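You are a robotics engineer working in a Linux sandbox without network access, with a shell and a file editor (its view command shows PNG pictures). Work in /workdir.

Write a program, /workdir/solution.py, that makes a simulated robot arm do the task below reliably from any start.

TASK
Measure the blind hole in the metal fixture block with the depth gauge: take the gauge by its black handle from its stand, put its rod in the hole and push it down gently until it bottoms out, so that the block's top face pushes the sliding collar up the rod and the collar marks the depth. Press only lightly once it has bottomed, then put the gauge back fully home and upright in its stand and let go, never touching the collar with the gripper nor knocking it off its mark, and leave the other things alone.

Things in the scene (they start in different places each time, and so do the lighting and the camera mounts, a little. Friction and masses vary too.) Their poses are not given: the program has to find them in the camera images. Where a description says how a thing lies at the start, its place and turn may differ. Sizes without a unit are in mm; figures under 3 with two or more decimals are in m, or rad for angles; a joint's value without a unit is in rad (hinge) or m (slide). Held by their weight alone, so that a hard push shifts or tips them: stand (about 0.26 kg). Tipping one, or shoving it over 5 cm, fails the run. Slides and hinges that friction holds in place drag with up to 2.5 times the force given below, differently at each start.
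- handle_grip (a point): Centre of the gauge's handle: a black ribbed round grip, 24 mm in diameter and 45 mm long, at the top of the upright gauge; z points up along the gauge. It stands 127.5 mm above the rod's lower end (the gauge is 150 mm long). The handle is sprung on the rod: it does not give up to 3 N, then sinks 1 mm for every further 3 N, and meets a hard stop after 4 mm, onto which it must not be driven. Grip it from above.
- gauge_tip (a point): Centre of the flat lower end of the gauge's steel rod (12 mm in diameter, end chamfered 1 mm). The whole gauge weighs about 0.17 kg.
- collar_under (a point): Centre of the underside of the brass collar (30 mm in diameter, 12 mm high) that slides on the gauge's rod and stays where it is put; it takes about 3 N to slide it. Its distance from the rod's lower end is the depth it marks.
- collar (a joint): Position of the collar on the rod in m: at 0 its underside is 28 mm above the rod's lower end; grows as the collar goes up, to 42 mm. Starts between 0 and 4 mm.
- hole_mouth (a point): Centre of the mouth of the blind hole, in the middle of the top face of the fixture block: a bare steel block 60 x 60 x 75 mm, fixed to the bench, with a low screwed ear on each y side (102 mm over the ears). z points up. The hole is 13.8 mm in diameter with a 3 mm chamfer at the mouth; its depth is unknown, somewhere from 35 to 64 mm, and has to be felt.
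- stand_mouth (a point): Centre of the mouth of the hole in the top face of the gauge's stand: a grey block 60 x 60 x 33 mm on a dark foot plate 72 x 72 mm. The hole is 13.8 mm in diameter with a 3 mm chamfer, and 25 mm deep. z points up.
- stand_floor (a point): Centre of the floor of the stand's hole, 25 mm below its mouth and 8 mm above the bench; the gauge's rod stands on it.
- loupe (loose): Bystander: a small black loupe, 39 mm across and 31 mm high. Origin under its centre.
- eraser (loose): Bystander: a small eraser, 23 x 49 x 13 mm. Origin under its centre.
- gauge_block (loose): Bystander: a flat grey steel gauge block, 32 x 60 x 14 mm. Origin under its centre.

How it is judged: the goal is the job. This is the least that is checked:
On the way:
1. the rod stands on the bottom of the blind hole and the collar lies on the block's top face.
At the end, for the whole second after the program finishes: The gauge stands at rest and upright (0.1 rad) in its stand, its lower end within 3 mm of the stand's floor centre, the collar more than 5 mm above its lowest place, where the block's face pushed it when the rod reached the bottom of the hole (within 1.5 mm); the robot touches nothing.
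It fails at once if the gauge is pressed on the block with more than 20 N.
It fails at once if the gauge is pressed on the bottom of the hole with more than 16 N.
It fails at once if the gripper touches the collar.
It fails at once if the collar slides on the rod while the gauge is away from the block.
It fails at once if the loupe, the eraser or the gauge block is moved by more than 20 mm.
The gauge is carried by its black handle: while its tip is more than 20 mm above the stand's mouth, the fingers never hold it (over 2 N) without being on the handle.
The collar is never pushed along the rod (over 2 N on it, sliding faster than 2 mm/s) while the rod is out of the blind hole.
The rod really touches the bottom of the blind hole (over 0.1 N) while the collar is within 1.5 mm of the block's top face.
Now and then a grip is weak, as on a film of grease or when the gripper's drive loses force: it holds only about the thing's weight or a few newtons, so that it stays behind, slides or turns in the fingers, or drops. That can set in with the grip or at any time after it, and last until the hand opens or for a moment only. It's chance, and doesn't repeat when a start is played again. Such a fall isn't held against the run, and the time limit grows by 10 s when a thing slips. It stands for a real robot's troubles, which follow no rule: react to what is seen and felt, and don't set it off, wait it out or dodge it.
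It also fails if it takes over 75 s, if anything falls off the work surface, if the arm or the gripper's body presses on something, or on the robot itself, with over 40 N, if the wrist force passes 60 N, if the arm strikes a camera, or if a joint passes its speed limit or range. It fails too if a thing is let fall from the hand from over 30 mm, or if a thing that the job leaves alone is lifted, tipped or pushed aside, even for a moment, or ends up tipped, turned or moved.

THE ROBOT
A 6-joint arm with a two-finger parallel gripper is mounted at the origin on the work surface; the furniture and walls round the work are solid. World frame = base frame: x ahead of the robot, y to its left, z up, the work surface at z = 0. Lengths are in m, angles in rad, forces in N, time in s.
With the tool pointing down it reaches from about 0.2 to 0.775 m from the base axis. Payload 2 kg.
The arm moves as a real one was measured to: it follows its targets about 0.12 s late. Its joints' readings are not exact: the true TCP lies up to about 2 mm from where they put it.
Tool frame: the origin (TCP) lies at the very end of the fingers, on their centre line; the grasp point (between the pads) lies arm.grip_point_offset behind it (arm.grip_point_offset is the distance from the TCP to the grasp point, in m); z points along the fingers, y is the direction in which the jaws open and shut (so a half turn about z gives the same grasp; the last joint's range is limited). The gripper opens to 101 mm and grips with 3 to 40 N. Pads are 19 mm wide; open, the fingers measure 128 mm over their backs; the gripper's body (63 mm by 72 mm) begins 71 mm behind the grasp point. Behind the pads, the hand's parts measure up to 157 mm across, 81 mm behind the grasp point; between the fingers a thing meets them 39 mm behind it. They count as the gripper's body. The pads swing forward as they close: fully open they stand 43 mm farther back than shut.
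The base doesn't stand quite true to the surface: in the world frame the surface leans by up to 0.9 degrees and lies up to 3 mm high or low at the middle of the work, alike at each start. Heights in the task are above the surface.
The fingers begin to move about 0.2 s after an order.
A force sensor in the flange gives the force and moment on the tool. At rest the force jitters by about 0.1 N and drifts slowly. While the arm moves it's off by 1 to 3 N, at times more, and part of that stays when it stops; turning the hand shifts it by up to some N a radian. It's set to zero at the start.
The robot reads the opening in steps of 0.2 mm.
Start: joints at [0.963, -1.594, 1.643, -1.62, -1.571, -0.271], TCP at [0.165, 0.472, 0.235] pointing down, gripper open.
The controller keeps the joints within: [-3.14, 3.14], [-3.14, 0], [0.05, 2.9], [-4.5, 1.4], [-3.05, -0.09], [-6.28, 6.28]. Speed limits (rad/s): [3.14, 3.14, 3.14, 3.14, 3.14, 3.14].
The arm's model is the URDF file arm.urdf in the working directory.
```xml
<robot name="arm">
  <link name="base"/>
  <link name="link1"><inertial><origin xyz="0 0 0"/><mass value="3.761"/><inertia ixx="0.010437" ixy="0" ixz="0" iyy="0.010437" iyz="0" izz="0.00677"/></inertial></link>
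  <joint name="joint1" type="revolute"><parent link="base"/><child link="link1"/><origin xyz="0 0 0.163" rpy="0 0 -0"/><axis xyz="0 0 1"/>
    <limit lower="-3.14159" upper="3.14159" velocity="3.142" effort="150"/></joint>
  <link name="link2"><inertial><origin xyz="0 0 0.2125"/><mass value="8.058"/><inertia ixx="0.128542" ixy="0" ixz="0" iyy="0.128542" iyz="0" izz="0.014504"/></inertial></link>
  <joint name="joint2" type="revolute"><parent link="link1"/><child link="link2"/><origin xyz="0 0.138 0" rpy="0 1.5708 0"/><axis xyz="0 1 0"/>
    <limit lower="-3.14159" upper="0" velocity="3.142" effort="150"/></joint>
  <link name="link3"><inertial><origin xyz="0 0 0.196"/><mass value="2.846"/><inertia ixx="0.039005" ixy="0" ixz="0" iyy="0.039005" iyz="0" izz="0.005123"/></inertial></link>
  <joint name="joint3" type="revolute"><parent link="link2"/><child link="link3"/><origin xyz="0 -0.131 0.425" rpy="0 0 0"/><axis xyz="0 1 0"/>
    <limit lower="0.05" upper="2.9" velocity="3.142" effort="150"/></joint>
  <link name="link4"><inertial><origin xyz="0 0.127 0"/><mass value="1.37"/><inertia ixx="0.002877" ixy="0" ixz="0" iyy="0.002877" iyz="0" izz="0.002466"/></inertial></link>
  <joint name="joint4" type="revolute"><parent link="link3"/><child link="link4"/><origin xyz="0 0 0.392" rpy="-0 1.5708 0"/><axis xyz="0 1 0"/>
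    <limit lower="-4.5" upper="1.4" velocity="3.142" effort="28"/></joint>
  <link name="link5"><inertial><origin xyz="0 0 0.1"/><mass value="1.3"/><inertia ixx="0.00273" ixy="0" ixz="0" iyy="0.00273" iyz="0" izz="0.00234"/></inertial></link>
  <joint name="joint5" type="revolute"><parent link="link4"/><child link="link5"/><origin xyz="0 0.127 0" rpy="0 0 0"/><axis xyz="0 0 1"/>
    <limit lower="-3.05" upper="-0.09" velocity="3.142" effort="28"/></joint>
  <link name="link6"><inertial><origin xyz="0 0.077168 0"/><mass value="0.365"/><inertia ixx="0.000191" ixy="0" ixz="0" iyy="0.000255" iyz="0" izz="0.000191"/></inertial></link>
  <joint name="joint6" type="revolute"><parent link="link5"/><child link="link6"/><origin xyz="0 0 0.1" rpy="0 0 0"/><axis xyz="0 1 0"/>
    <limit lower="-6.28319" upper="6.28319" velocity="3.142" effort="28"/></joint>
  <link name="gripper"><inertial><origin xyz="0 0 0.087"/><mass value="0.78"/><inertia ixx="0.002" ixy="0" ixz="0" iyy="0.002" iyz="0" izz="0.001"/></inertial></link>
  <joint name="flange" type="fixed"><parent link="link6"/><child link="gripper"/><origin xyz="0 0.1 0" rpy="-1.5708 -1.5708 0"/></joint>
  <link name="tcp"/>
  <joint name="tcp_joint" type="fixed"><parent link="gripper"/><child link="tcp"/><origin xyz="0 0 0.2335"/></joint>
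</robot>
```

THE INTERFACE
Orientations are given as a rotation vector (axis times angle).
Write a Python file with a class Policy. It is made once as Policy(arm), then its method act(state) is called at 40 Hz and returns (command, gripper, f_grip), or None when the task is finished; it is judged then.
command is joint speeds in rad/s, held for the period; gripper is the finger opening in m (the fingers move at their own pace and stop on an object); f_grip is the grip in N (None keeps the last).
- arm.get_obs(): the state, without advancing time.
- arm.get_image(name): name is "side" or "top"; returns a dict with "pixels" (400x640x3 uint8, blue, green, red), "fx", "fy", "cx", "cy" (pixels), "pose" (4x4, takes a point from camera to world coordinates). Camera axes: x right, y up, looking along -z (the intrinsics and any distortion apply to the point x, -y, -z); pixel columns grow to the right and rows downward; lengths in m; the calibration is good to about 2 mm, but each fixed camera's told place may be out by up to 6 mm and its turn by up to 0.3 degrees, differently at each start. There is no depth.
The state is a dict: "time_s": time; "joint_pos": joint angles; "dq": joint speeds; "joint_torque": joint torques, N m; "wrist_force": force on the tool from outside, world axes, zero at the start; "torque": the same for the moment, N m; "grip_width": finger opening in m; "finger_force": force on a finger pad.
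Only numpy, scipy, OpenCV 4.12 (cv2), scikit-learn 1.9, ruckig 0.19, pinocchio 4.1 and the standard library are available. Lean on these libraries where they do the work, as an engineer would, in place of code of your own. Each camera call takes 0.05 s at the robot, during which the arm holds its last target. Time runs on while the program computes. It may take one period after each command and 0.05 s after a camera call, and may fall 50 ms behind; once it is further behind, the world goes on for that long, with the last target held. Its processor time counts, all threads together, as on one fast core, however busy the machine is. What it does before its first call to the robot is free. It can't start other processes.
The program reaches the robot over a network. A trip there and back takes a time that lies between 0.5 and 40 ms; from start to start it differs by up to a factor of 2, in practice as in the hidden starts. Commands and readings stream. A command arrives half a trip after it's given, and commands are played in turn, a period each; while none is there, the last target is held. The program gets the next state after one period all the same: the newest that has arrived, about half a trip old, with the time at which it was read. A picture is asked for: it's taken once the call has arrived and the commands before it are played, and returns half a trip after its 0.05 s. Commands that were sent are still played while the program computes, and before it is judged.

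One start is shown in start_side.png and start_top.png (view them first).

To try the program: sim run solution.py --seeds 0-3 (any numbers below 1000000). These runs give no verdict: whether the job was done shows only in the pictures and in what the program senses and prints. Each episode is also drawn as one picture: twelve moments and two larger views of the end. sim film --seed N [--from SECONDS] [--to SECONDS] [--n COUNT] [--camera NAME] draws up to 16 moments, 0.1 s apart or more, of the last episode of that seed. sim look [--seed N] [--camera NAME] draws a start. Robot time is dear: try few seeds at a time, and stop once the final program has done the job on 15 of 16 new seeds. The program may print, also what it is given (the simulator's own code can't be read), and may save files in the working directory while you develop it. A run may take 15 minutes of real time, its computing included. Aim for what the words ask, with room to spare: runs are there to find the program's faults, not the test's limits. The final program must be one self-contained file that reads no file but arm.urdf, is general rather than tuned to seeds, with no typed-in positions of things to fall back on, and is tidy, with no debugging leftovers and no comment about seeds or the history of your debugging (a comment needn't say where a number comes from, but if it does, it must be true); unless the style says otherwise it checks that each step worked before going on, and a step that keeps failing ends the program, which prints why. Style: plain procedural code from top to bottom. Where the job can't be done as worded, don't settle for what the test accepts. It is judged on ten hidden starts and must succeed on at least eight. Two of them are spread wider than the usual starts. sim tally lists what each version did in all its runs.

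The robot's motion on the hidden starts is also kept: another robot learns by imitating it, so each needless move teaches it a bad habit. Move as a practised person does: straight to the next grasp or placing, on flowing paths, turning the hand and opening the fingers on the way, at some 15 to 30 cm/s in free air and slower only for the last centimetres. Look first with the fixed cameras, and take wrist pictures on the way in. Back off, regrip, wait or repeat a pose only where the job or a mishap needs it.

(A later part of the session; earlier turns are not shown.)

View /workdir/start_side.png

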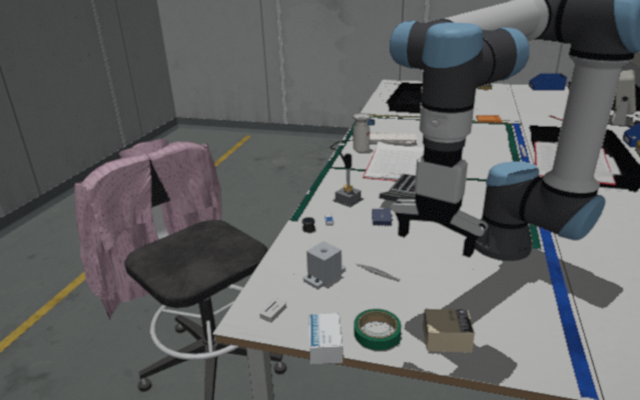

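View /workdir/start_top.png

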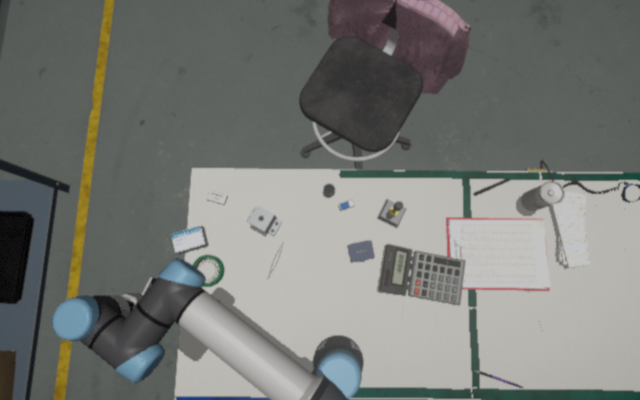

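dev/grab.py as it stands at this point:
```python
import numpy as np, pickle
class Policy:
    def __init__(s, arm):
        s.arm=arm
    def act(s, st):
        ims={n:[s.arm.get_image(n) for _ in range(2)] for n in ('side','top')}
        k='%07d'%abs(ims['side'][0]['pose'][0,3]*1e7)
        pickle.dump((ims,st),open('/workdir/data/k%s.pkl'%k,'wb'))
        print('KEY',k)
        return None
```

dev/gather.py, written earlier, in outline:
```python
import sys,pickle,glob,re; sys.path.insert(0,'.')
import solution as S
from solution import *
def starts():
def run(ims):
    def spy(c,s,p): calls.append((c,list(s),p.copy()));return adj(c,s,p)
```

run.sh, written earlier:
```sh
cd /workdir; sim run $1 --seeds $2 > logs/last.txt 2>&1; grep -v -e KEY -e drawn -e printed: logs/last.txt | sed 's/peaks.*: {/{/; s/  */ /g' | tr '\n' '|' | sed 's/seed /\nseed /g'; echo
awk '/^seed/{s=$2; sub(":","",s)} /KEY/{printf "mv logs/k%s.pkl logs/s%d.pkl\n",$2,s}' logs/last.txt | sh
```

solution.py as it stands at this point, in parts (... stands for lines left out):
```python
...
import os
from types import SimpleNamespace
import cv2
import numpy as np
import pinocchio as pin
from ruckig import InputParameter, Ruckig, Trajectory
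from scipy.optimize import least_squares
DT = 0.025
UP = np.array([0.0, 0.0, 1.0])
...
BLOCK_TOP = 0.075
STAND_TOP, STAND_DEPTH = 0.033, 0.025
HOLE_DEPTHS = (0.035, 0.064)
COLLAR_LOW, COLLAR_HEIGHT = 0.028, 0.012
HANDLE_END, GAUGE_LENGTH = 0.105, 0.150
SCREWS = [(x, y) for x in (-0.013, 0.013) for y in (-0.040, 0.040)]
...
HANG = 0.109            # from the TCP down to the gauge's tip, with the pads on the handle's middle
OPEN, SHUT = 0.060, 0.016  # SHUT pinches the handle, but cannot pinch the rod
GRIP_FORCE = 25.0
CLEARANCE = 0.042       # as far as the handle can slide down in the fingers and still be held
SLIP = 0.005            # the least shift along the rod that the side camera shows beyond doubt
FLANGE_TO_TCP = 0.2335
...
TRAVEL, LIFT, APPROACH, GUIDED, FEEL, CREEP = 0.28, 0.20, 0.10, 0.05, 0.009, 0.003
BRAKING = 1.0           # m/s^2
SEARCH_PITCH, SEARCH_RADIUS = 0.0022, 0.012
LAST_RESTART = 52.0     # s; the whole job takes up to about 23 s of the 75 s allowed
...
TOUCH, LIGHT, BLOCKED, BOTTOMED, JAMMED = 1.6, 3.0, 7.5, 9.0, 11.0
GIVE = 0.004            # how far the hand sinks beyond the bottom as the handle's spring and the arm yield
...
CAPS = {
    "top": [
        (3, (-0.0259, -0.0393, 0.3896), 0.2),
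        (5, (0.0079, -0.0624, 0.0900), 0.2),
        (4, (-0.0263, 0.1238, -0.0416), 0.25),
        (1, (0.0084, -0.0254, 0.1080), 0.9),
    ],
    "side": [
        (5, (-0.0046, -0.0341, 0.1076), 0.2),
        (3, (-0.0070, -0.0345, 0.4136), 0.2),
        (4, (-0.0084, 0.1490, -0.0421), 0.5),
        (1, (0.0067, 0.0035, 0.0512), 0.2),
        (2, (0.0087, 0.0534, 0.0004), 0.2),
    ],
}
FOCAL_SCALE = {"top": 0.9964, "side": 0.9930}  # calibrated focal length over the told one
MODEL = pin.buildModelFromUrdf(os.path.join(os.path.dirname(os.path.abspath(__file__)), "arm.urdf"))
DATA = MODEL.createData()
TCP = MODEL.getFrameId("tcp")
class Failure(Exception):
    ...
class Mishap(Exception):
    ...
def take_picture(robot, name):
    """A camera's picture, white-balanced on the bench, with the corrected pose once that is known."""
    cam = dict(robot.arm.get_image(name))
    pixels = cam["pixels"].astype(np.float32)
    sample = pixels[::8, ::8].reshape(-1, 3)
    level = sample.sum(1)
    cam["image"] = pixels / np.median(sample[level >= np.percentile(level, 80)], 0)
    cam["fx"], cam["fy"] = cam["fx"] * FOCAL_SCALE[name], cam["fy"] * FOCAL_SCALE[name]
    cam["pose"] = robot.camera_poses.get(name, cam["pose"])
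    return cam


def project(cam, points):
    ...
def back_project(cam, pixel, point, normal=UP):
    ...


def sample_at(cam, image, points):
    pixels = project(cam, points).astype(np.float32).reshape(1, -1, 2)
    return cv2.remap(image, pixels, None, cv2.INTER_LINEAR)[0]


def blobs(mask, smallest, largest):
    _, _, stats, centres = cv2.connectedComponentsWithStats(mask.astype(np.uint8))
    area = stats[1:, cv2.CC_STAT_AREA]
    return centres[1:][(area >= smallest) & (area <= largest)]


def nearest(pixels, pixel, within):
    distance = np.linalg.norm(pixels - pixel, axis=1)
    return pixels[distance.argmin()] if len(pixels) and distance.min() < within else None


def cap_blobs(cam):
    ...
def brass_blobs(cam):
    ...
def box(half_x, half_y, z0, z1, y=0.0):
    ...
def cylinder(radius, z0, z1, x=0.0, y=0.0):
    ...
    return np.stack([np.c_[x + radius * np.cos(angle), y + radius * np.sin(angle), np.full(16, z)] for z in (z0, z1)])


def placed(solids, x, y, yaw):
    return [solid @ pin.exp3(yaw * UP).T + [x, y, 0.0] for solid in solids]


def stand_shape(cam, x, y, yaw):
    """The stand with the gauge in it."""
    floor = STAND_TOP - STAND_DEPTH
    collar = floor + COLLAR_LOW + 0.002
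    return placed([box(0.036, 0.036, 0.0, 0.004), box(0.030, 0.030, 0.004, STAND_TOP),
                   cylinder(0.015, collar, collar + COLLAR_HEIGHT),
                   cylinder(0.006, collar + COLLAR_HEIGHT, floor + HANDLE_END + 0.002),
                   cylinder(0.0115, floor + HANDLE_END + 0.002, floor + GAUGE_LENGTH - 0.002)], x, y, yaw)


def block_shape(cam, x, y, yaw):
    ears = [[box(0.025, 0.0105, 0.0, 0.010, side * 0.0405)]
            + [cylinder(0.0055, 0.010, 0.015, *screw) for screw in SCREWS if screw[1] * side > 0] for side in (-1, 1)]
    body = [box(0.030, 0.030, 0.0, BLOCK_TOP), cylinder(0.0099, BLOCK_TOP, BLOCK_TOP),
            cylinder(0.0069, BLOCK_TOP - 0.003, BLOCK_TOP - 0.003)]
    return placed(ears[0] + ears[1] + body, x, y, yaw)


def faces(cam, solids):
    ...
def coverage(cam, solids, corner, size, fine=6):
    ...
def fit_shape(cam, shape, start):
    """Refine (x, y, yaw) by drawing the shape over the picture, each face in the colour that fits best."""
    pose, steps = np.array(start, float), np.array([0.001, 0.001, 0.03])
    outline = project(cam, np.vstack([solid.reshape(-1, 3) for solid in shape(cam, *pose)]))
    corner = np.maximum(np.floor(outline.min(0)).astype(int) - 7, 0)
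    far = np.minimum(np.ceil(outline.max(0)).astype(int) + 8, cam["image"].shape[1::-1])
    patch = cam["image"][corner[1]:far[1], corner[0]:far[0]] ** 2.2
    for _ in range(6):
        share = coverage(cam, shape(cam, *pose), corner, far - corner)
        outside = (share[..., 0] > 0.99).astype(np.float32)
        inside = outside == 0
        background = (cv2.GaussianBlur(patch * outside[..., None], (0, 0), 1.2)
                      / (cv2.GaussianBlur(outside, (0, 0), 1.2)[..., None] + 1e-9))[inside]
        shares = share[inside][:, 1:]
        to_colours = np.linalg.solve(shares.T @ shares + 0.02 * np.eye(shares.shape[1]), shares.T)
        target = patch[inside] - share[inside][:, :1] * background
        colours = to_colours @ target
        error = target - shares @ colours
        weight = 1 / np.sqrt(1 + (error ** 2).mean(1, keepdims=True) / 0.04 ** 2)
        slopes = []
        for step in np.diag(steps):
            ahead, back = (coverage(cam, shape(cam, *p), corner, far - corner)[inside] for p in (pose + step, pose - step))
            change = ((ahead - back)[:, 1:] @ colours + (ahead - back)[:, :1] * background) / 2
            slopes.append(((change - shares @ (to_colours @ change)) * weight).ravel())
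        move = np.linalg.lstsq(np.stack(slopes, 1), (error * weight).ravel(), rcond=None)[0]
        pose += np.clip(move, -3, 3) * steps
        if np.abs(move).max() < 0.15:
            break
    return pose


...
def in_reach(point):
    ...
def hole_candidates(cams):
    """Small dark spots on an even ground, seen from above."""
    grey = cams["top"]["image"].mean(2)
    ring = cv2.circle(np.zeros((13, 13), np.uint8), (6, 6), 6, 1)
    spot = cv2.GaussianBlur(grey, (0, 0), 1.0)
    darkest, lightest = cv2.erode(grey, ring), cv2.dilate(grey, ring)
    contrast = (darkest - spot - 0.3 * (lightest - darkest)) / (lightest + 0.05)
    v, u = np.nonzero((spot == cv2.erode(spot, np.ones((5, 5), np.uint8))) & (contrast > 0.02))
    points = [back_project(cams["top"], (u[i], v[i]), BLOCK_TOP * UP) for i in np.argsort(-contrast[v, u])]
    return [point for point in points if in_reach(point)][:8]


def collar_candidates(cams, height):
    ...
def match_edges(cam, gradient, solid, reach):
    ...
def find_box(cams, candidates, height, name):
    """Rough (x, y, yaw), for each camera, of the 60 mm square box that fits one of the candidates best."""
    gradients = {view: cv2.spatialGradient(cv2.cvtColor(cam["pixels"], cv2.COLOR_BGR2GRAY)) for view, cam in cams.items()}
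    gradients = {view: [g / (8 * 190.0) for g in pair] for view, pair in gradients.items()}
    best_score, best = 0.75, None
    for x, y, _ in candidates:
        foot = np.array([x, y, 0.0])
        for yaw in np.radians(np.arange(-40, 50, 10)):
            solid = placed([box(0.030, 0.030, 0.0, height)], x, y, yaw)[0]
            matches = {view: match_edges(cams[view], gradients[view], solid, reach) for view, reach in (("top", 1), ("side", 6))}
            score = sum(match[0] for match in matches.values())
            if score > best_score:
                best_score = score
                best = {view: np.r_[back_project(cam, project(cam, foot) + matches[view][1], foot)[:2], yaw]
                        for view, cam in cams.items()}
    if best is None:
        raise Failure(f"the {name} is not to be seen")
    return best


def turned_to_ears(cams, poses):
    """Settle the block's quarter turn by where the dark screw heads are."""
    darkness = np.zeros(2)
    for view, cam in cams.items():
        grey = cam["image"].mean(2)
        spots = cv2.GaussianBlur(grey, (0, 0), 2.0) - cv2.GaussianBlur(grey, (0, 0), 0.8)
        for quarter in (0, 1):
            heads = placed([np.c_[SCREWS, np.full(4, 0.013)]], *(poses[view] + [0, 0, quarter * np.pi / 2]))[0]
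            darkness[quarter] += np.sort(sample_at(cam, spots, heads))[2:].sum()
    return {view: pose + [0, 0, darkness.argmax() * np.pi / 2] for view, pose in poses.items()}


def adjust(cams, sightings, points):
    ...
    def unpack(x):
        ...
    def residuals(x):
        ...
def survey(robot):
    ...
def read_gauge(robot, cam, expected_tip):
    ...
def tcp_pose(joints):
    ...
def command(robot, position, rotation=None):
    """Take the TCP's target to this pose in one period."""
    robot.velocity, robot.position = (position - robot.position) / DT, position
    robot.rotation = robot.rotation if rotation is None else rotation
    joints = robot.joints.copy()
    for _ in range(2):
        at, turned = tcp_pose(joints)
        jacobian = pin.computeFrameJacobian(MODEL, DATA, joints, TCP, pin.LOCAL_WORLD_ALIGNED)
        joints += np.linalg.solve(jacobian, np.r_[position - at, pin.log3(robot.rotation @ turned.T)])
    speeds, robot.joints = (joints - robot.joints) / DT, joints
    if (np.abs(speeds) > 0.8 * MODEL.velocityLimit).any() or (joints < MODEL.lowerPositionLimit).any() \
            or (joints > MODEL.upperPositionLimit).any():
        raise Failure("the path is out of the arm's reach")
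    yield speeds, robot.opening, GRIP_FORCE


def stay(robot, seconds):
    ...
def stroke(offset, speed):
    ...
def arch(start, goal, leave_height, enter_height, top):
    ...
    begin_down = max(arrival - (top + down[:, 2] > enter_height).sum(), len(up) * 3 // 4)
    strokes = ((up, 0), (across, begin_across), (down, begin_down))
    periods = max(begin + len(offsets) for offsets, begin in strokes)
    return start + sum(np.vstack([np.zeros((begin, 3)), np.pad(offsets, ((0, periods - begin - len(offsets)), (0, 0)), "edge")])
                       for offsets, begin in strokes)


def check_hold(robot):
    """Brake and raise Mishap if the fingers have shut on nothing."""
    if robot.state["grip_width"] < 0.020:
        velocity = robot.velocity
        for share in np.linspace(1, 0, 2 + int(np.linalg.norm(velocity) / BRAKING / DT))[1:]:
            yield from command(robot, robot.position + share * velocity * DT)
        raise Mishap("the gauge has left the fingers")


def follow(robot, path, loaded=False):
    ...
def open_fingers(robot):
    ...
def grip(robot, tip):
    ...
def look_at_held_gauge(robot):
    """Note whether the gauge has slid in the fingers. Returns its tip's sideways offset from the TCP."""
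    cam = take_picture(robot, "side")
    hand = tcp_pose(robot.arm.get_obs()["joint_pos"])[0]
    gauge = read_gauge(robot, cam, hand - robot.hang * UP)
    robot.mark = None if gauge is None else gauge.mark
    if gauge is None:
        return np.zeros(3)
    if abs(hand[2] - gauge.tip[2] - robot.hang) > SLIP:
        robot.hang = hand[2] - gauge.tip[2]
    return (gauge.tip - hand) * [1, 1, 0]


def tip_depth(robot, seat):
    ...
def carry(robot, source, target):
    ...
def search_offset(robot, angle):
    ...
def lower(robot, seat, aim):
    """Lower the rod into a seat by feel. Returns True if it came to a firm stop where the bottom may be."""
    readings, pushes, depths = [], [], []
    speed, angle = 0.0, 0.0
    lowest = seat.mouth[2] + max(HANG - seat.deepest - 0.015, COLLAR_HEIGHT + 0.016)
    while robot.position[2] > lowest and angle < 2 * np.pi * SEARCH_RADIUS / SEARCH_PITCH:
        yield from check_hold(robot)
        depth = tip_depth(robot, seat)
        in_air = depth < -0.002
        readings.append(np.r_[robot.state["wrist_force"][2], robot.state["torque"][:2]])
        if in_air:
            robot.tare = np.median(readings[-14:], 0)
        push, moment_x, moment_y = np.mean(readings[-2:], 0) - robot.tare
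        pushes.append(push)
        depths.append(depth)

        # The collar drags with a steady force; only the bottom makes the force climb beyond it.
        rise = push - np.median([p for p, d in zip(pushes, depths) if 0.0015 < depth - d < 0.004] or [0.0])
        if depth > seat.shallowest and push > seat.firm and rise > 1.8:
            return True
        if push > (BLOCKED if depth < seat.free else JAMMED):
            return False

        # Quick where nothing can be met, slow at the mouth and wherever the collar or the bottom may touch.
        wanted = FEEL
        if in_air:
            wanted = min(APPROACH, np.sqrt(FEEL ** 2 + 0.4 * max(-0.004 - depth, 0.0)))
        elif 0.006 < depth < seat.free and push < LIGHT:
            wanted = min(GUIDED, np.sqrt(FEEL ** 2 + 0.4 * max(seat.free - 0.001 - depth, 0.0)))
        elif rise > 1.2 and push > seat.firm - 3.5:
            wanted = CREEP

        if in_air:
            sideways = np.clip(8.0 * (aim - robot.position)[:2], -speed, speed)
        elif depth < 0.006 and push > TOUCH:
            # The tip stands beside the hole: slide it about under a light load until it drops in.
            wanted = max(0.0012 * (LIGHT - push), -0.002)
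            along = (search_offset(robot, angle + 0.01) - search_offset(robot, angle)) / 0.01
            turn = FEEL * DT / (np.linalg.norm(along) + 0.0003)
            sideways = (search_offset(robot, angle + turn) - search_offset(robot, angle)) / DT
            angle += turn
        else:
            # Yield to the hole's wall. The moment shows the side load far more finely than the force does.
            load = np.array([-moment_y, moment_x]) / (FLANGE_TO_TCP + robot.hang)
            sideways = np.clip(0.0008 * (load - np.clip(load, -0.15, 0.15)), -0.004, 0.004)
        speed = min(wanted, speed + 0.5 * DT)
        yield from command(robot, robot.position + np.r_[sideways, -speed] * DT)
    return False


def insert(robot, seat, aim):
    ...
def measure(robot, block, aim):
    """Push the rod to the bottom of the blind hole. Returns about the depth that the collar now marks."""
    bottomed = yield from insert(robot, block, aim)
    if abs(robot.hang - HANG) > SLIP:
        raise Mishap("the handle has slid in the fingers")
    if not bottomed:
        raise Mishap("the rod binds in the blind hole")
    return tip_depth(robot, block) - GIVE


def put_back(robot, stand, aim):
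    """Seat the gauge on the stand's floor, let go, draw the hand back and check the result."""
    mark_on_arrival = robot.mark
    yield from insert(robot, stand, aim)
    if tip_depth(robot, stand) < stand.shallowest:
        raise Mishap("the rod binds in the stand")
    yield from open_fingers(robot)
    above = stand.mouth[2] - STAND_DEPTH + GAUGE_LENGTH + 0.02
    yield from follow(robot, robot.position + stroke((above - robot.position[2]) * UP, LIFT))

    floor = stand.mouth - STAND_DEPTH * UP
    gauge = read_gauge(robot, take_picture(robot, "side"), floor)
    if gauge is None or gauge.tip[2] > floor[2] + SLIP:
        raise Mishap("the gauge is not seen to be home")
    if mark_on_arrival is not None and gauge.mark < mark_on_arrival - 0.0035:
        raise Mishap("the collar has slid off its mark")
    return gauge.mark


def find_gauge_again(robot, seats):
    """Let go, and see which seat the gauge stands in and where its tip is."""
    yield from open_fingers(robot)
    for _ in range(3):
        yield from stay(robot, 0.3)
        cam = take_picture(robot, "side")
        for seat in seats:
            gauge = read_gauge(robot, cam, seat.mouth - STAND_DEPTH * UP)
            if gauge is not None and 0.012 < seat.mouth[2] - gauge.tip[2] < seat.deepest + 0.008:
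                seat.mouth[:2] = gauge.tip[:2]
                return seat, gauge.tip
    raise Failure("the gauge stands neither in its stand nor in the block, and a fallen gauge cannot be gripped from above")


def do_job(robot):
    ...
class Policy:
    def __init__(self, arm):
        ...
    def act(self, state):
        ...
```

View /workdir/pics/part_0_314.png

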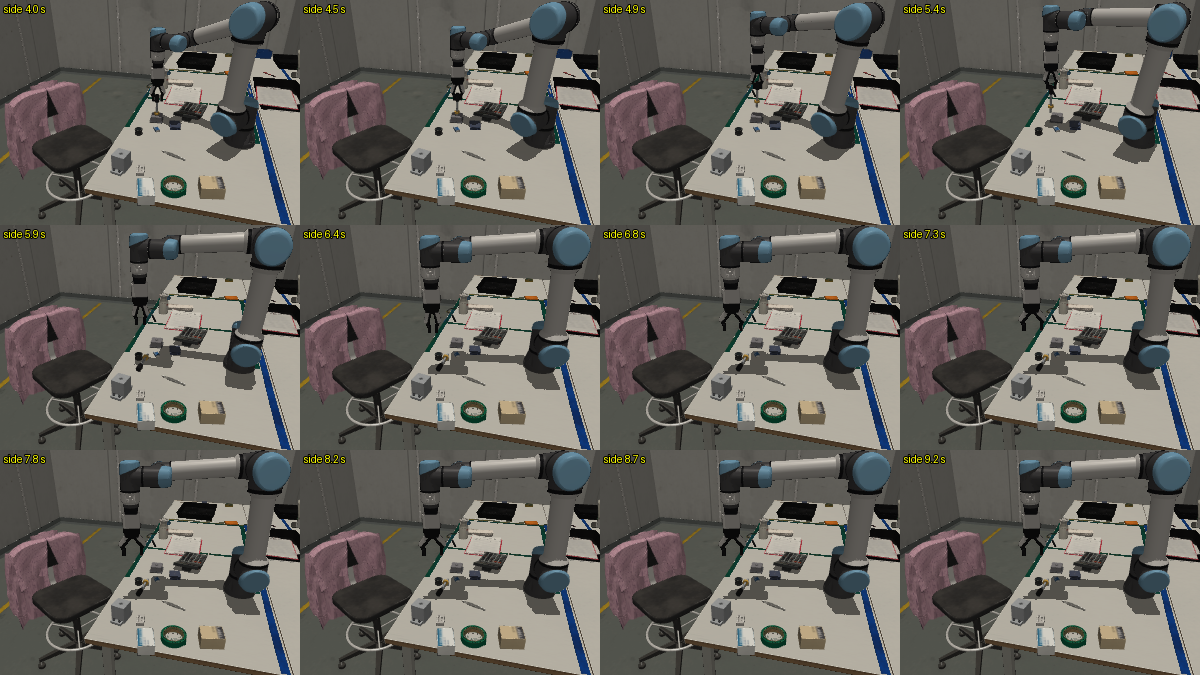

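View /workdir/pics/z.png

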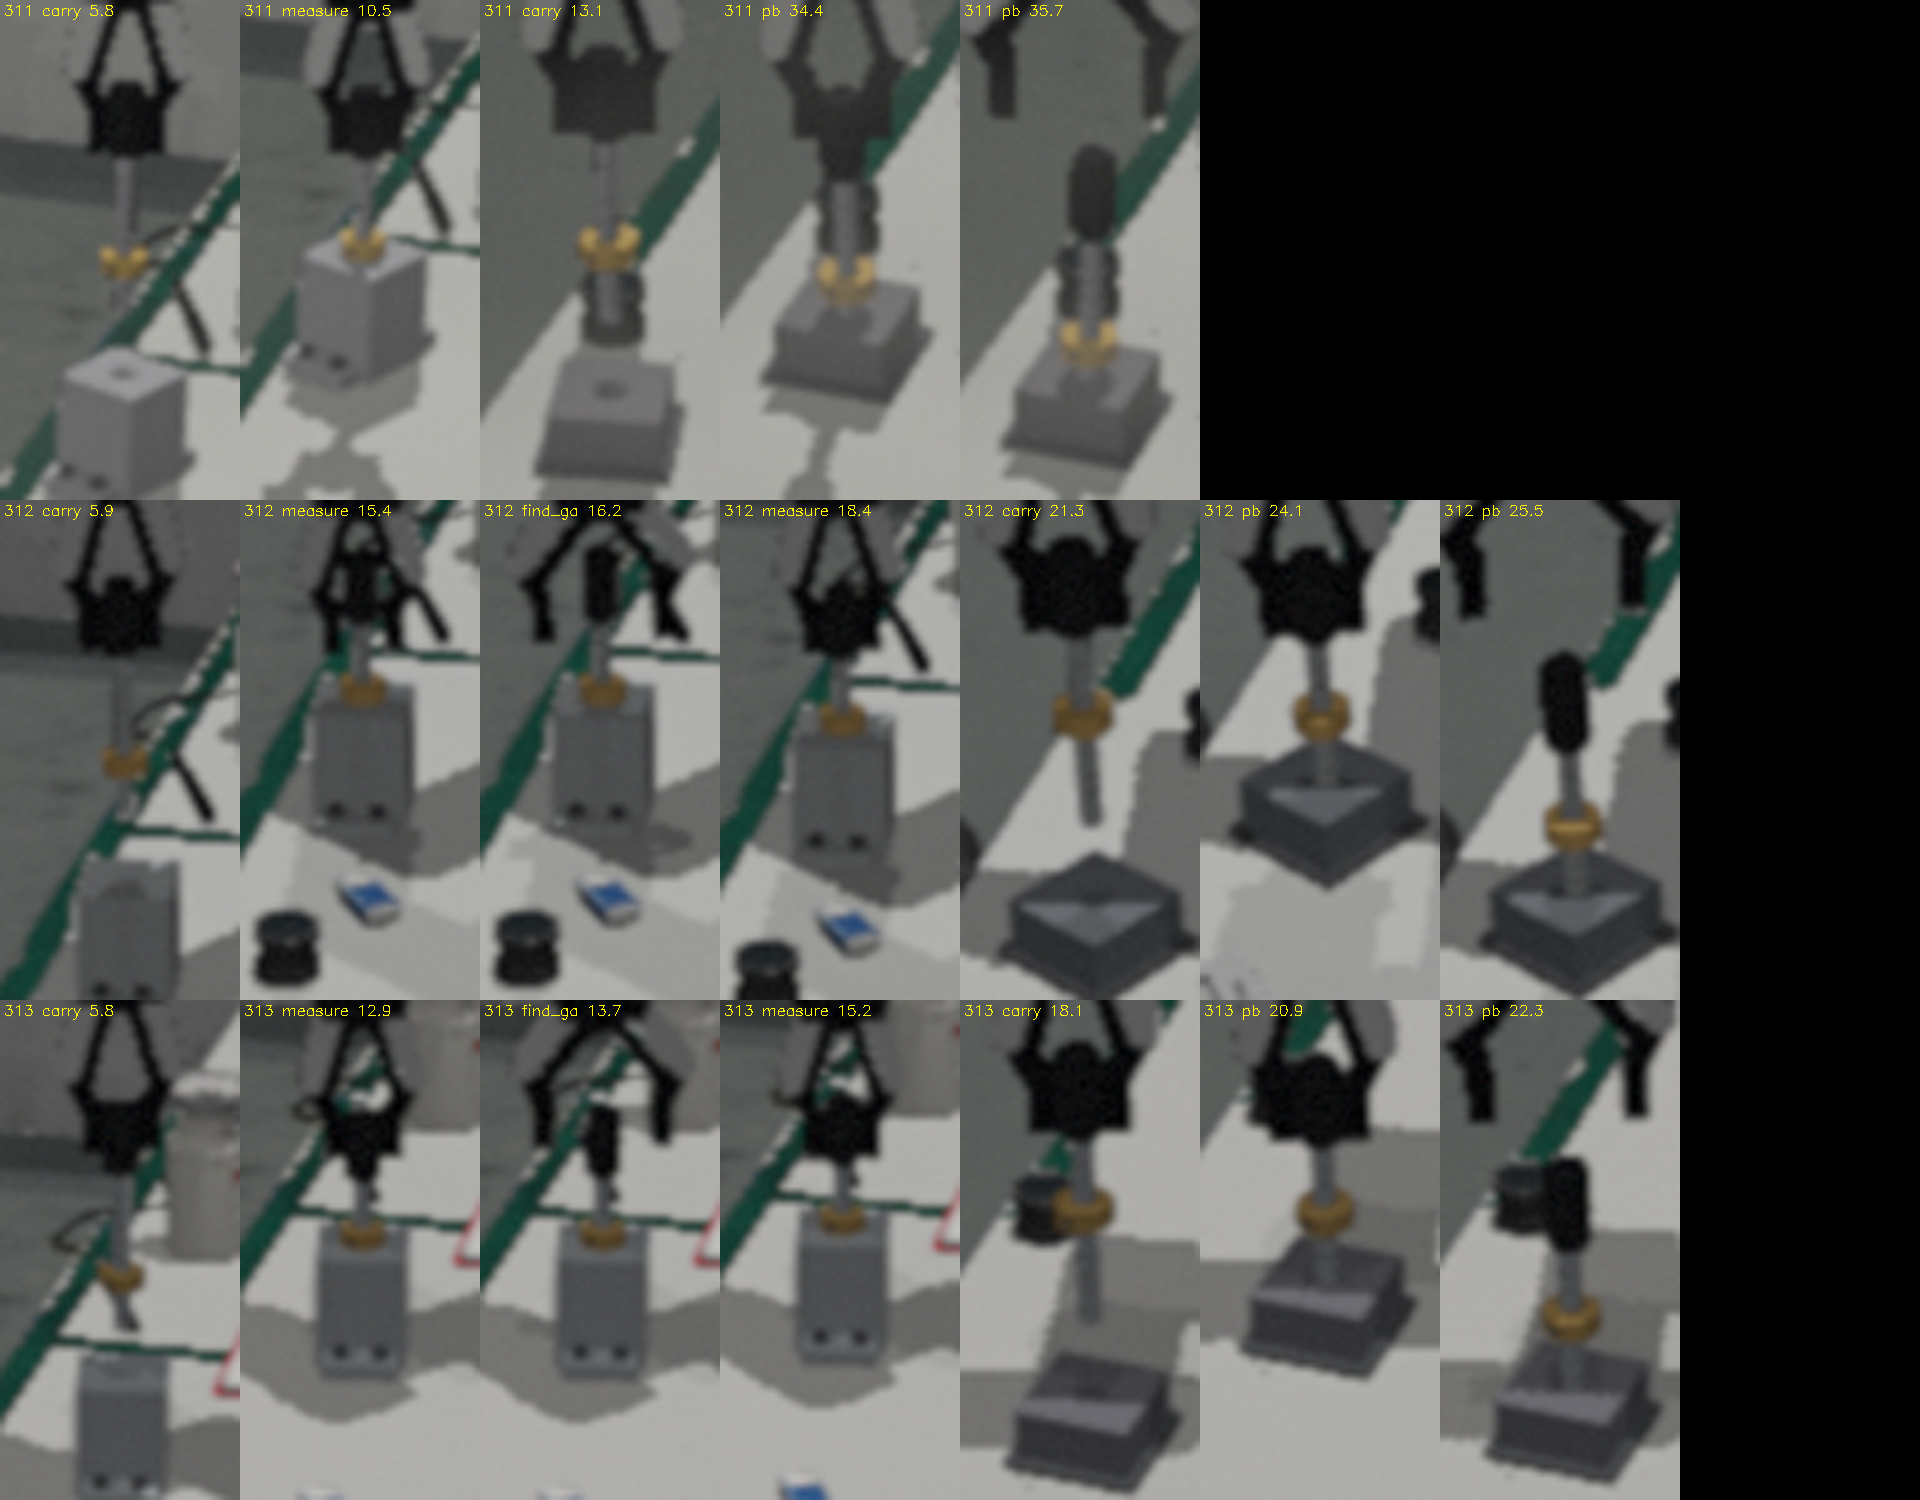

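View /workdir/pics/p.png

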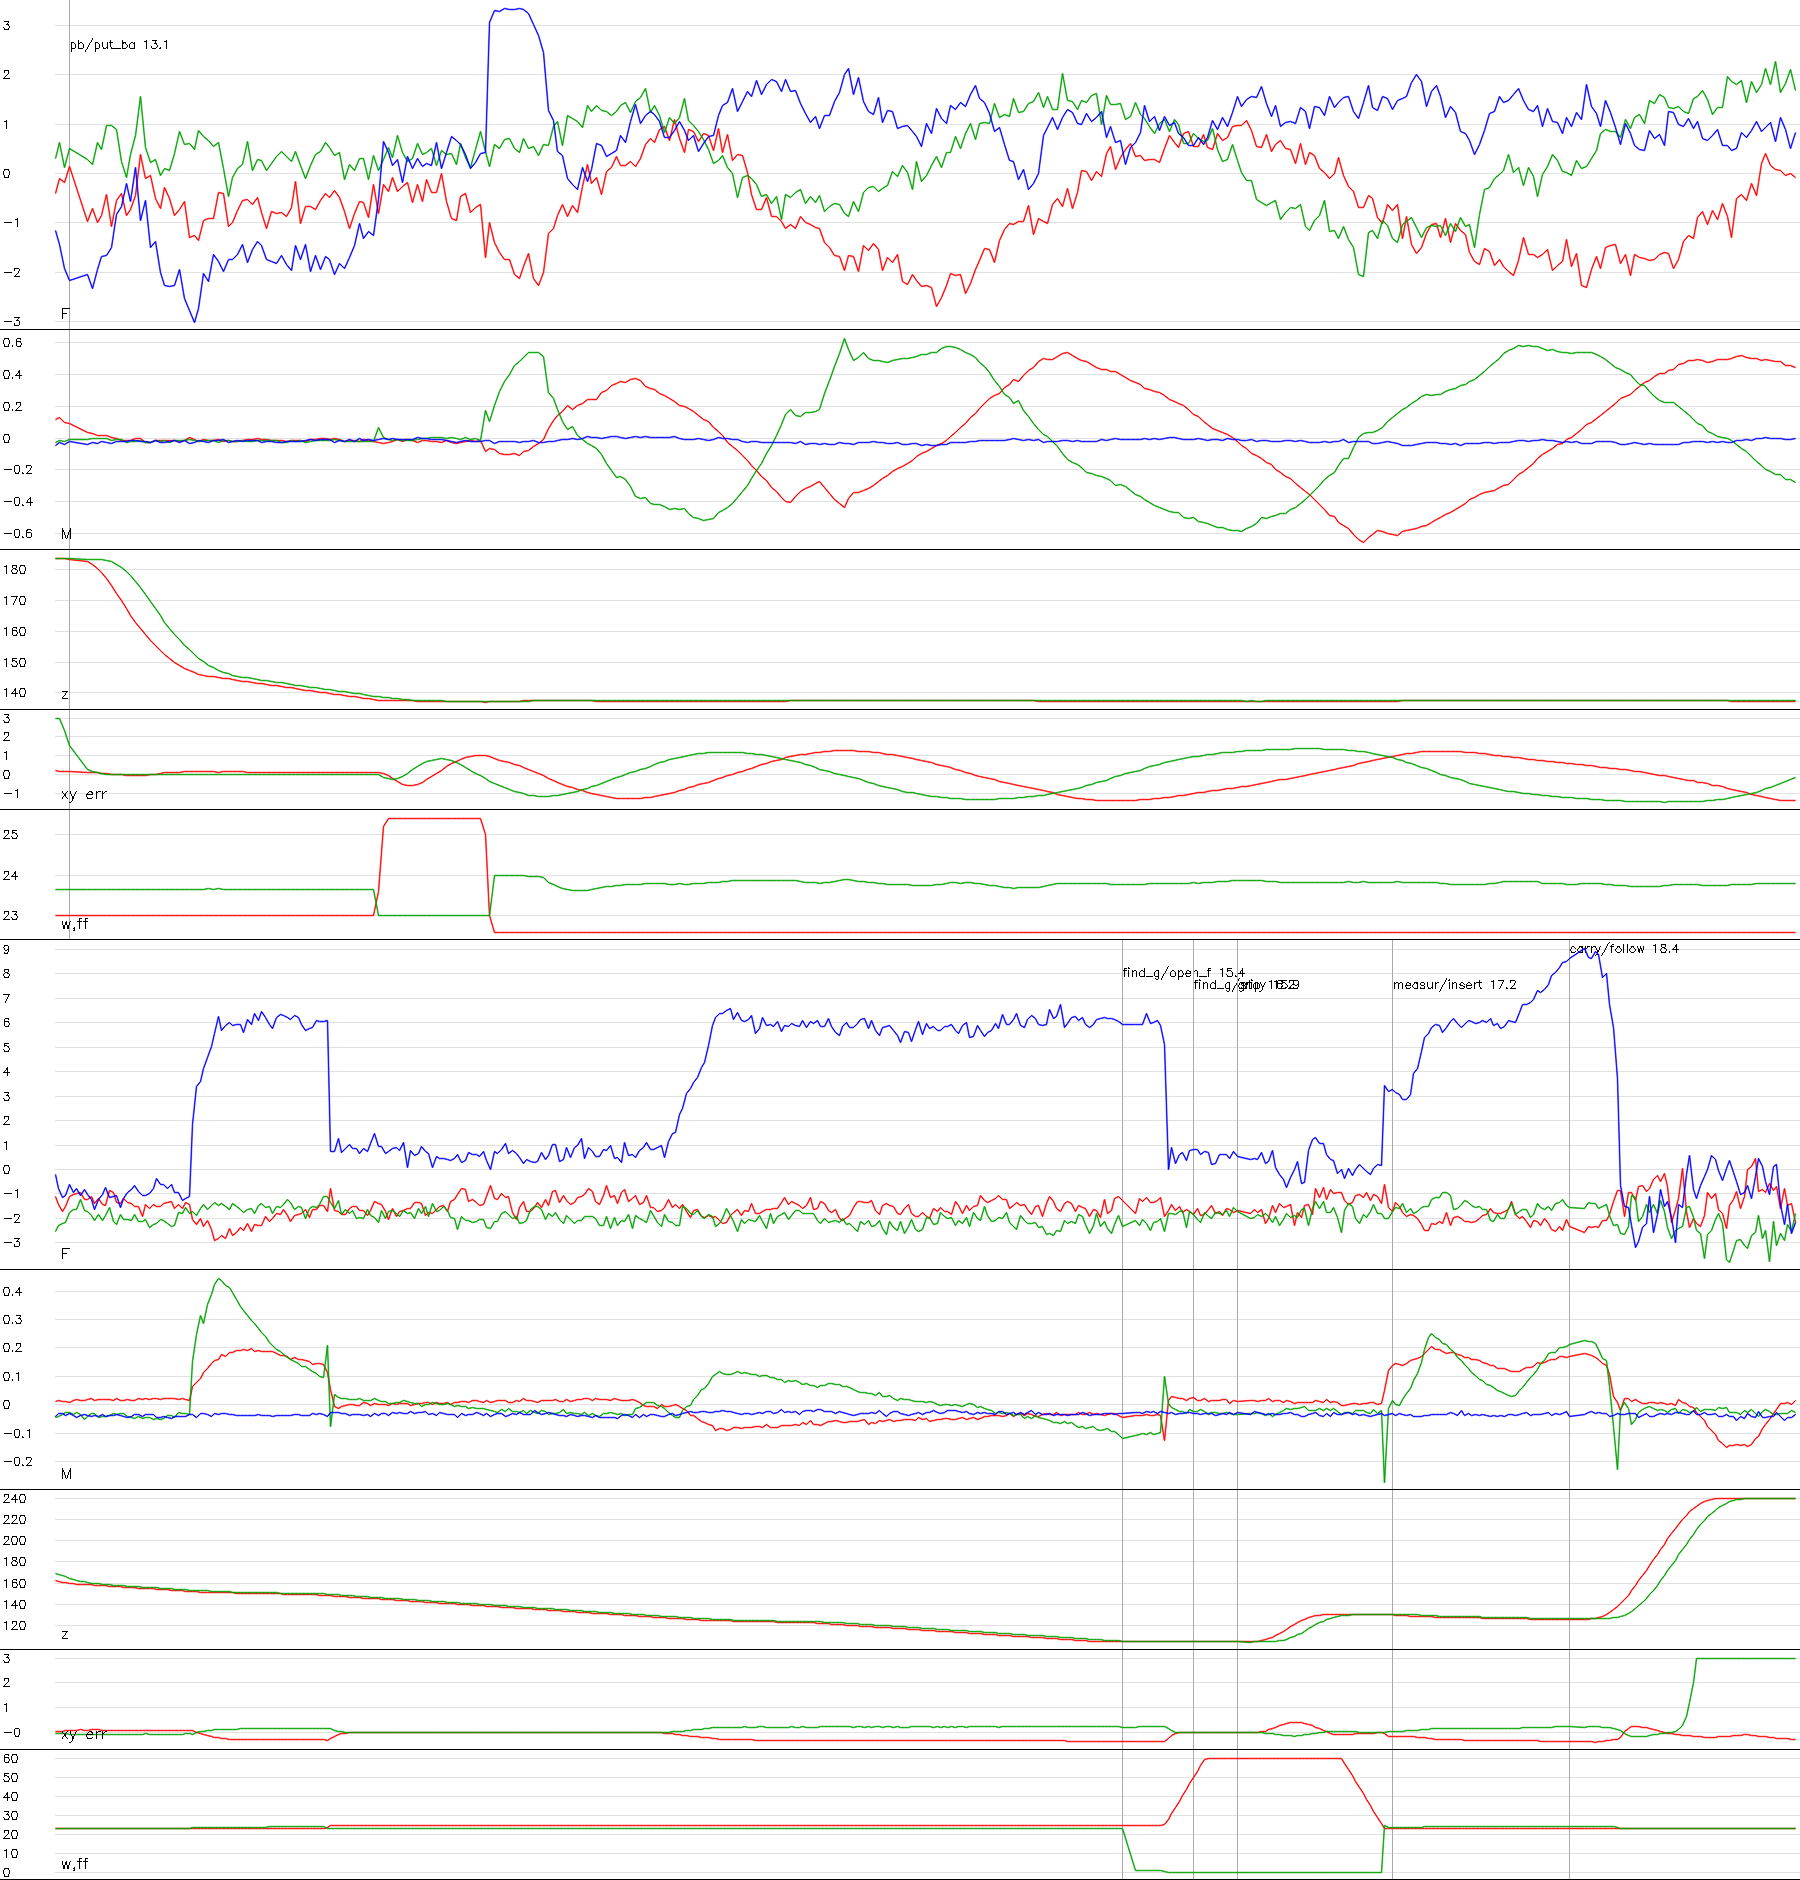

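```bash
cd /workdir; python - <<'E'
s=open('solution.py').read()
def rep(a,b):
    global s
    assert s.count(a)==1,a
    s=s.replace(a,b)
rep('''            angle += turn
''','''            if int(angle / np.pi + 1) // 2 < int((angle + turn) / np.pi + 1) // 2:
                look_at_held_gauge(robot)  # once a turn: a gauge that has slid down into the hole feels the same
            angle += turn
''')
rep('''        if push > (BLOCKED if depth < seat.free else JAMMED):
            return False
''','''        if push > (BLOCKED if depth < seat.free else JAMMED):
            return False
        if depth > seat.free and rise < -2.0:  # the grip has given way
            return False
''')
rep('"the rod binds in the blind hole"','"the rod was not felt to bottom"')
rep('''        raise Mishap("the rod binds in the stand")
''','''        raise Mishap("the rod has stopped short of the stand's floor")
    if robot.hang > HANG + SLIP:
        raise Mishap("the gauge has dropped in the fingers, which may have jolted the collar")
''')
rep('''        cam = take_picture(robot, "side")
        for seat in seats:''','''        robot.tare = wrist_load(robot) - [GAUGE_WEIGHT, 0.0, 0.0]
        cam = take_picture(robot, "side")
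        for seat in seats:''')
rep('''readings.append(np.r_[robot.state["wrist_force"][2], robot.state["torque"][:2]])''','readings.append(wrist_load(robot))')
rep('''def check_hold(robot):''','''def wrist_load(robot):
    """The upward force on the hand and the moments about x and y."""
    return np.r_[robot.state["wrist_force"][2], robot.state["torque"][:2]]


def check_hold(robot):''')
rep('''SCREWS = ''','''GAUGE_WEIGHT = 1.7      # N
SCREWS = ''')
rep("the gauge stands neither in its stand nor in the block, and a fallen gauge cannot be gripped from above","the gauge is seen neither in its stand nor in the block; a fallen gauge must be stood up by hand")
rep('''def blobs(mask, smallest, largest):
    _, _, stats, centres = cv2.connectedComponentsWithStats(mask.astype(np.uint8))
    area = stats[1:, cv2.CC_STAT_AREA]
    return centres[1:][(area >= smallest) & (area <= largest)]''','''def blobs(mask, smallest, largest):
    """Centres of the mask's patches of the given size that the picture's border does not cut."""
    _, _, stats, centres = cv2.connectedComponentsWithStats(mask.astype(np.uint8))
    left, top, width, height, area = stats.T
    whole = (left > 0) & (top > 0) & (left + width < mask.shape[1]) & (top + height < mask.shape[0])
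    return centres[whole & (area >= smallest) & (area <= largest)]''')
rep('''    gradients = {view: cv2.spatialGradient(cv2.cvtColor(cam["pixels"], cv2.COLOR_BGR2GRAY)) for view, cam in cams.items()}
    gradients = {view: [g / (8 * 190.0) for g in pair] for view, pair in gradients.items()}
''','''    gradients = {view: [cv2.Sobel(cam["grey"], cv2.CV_32F, *order, scale=1 / 8) for order in ((1, 0), (0, 1))]
                 for view, cam in cams.items()}
''')
rep('''    cam["fx"], cam["fy"] =''','''    cam["grey"] = cv2.transform(cam["image"], np.full((1, 3), 1 / 3))
    cam["fx"], cam["fy"] =''')
s=s.replace('["image"].mean(2)','["grey"]')
s=s.replace('def stand_shape(cam, x','def stand_shape(x').replace('def block_shape(cam, x','def block_shape(x').replace('shape(cam, *p','shape(*p')
open('solution.py','w').write(s)
E
sed -i 's/for _ in range(2)/for _ in range(1)/' dev/grab.py
sim run dev/grab.py --seeds 400-447 | awk '/^seed/{s=$2; sub(":","",s)} /KEY/{printf "mv data/k%s.pkl data/s%03d.pkl\n",$2,s}' | sh
cat > dev/rob.py <<'E'
import sys; sys.path[:0]=['.','dev']
from gather import *
np.set_printoptions(precision=2,suppress=True,linewidth=200)
import inspect
src=inspect.getsource(find_box).replace("            if score > best_score:","            SC.append((name,x,score))\n            if score > best_score:");S.SC=[];exec(src,S.__dict__)
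R=[];K=[]
for k,ims in starts().items():
    S.SC.clear()
    try: r,(b,s),calls=run(ims)
    except Failure as e: print(k,e);continue
    cams,pts=S.adjust(*calls[1]);res=[np.linalg.norm(project(cams[v],pts[p] if np.isscalar(p) else p)-px)/sc for v,p,px,sc in calls[1][1]]
    row=[]
    for nm in ("fixture block","gauge's stand"):
        d={}
        for n,x,sc in S.SC:
            if n==nm:d[x]=max(d.get(x,0),sc)
        v=sorted(d.values())[::-1]+[0];row+=v[:2]
    R.append([*row,len(res)-4,max(res[:-4]),max(res[-4:]),r.edge_error*1e3,*b.mouth*1e3,*s.mouth*1e3]);K.append(k)
R=np.array(R);print(len(R));print(R.min(0));print(R.max(0))
for k,x in zip(K,R):
    if x[0]<1 or x[2]<.98 or x[0]-x[1]<.3 or x[2]-x[3]<.3 or x[4]<9 or x[5]>4 or x[6]>2.5 or x[7]==0:print(k,x)
E
OMP_NUM_THREADS=1 python dev/rob.py; for m in put limp; do i=$((i+1)); sed "s/@M@/$m/" dev/fault.py > dev/f_$m.py; done;  sh dev/run.sh dev/f_put.py 311; sh dev/run.sh dev/f_limp.py 312
```

```text
124
[   0.93    0.12    0.98    0.      7.      0.44    0.08   -2.62  373.26 -324.25   71.92  382.38 -343.8    26.85]
[  1.36   0.88   1.33   1.03   9.     4.68  11.67   3.08 554.32 337.11  76.33 548.62 336.89  33.42]
5 [   1.21    0.4     1.1     0.52    8.      0.9     0.42    2.06  486.64  223.51   74.2   432.82 -228.56   28.66]
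6 [  1.14   0.88   1.12   0.     9.     1.27   0.28   0.53 479.6  -91.81  73.92 447.56 274.67  30.65]
38 [   1.25    0.47    1.2     0.      7.      1.37    0.27    0.77  507.14 -155.9    74.92  475.79  270.88   32.34]
41 [   1.23    0.38    1.19    0.      8.      1.55    0.2     0.33  503.18 -253.46   73.94  511.21  198.22   33.22]
44 [   1.05    0.58    1.      0.      9.      1.3    11.67    0.    505.51 -165.8    75.31  512.06  163.38   26.85]
100 [   1.15    0.2     1.18    0.      8.      1.36    0.5     0.87  442.59 -152.3    72.89  432.9   249.41   30.79]
302 [   1.18    0.66    1.2     1.03    9.      1.51    0.27    1.04  522.84  289.98   75.    482.71 -166.02   30.63]
304 [   0.93    0.48    1.13    0.      9.      0.98    0.16    0.37  416.46 -224.     73.82  440.55  189.63   31.73]
413 [  1.12   0.84   1.18   0.     9.     1.37   0.66   0.16 449.33 -58.31  74.78 382.38 306.21  31.13]
425 [   0.95    0.49    1.04    0.      9.      1.21    1.15    0.64  480.91  174.58   75.51  532.94 -211.18   33.01]
430 [   1.15    0.47    0.98    0.      9.      4.68    0.65   -0.84  412.84 -260.1    72.9   459.66  215.1    32.28]
441 [   0.99    0.3     1.07    0.      9.      0.95    0.08    0.57  482.42 -228.71   74.17  463.58  221.28   32.01]
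443 [   1.2     0.35    1.17    0.      8.      1.56    0.35    0.16  471.48 -246.25   74.76  455.68  104.02   31.64]

seed 311: ran (32.4 s, 0.27 s of it while the program computed)| {'wrist_N': 9.58, 'joint_speed': 0.35}| rd [ 0. 0. 1.2 26.3]| rd [ 0. 0. 0.8 28.7]| block True [ -0.6 0.3 -40.4]| rd [ 0. 0. 0.6 39.3]| rd [ 0. 0. 0.2 36.1]| FAULT put 14.6| rd [ 0. 0. -20. 34.9]| stand True [ -0.2 1.1 -24.9]| rd [ 0. 0. -0.5 36. ]| At 15.4 s the gauge has dropped in the fingers, which may have jolted the collar.| rd [ 0. 0. -0.2 35.2]| rd [ 0. 0. 0.8 35.4]| block True [ -0.4 0.1 -39.5]| rd [ 0. 0. 1. 38.1]| rd [ 0. 0. 0.4 36.2]| stand True [ 0. 0. -26.1]| rd [ 0. 0. -0.2 37.4]| rd [ 0. 0. -0. 36.1]| Done: the hole felt 36 mm deep, and the collar is seen at 36 mm.|1 run|

seed 312: ran (23.24 s, 0.25 s of it while the program computed)| {'wrist_N': 9.79, 'joint_speed': 0.35}| rd [ 0. 0. 1.6 26.2]| rd [ 0. 0. 0.3 30.6]| FAULT limp 9.4| block False [ -0.4 0.1 -35.2]| rd [ 0. 0. 3.6 30.4]| At 9.8 s the rod was not felt to bottom.| rd None| rd [ 0. 0. -6.8 30.3]| block True [ -0.2 0.2 -58.9]| rd [ 0. 0. -0.6 57. ]| rd [ 0. 0. -1.5 55.3]| stand True [ 0. 0. -24.8]| rd [ 0. 0. -2. 55.1]| rd [ 0. 0. -0.4 53.8]| Done: the hole felt 55 mm deep, and the collar is seen at 54 mm.|1 run|
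```

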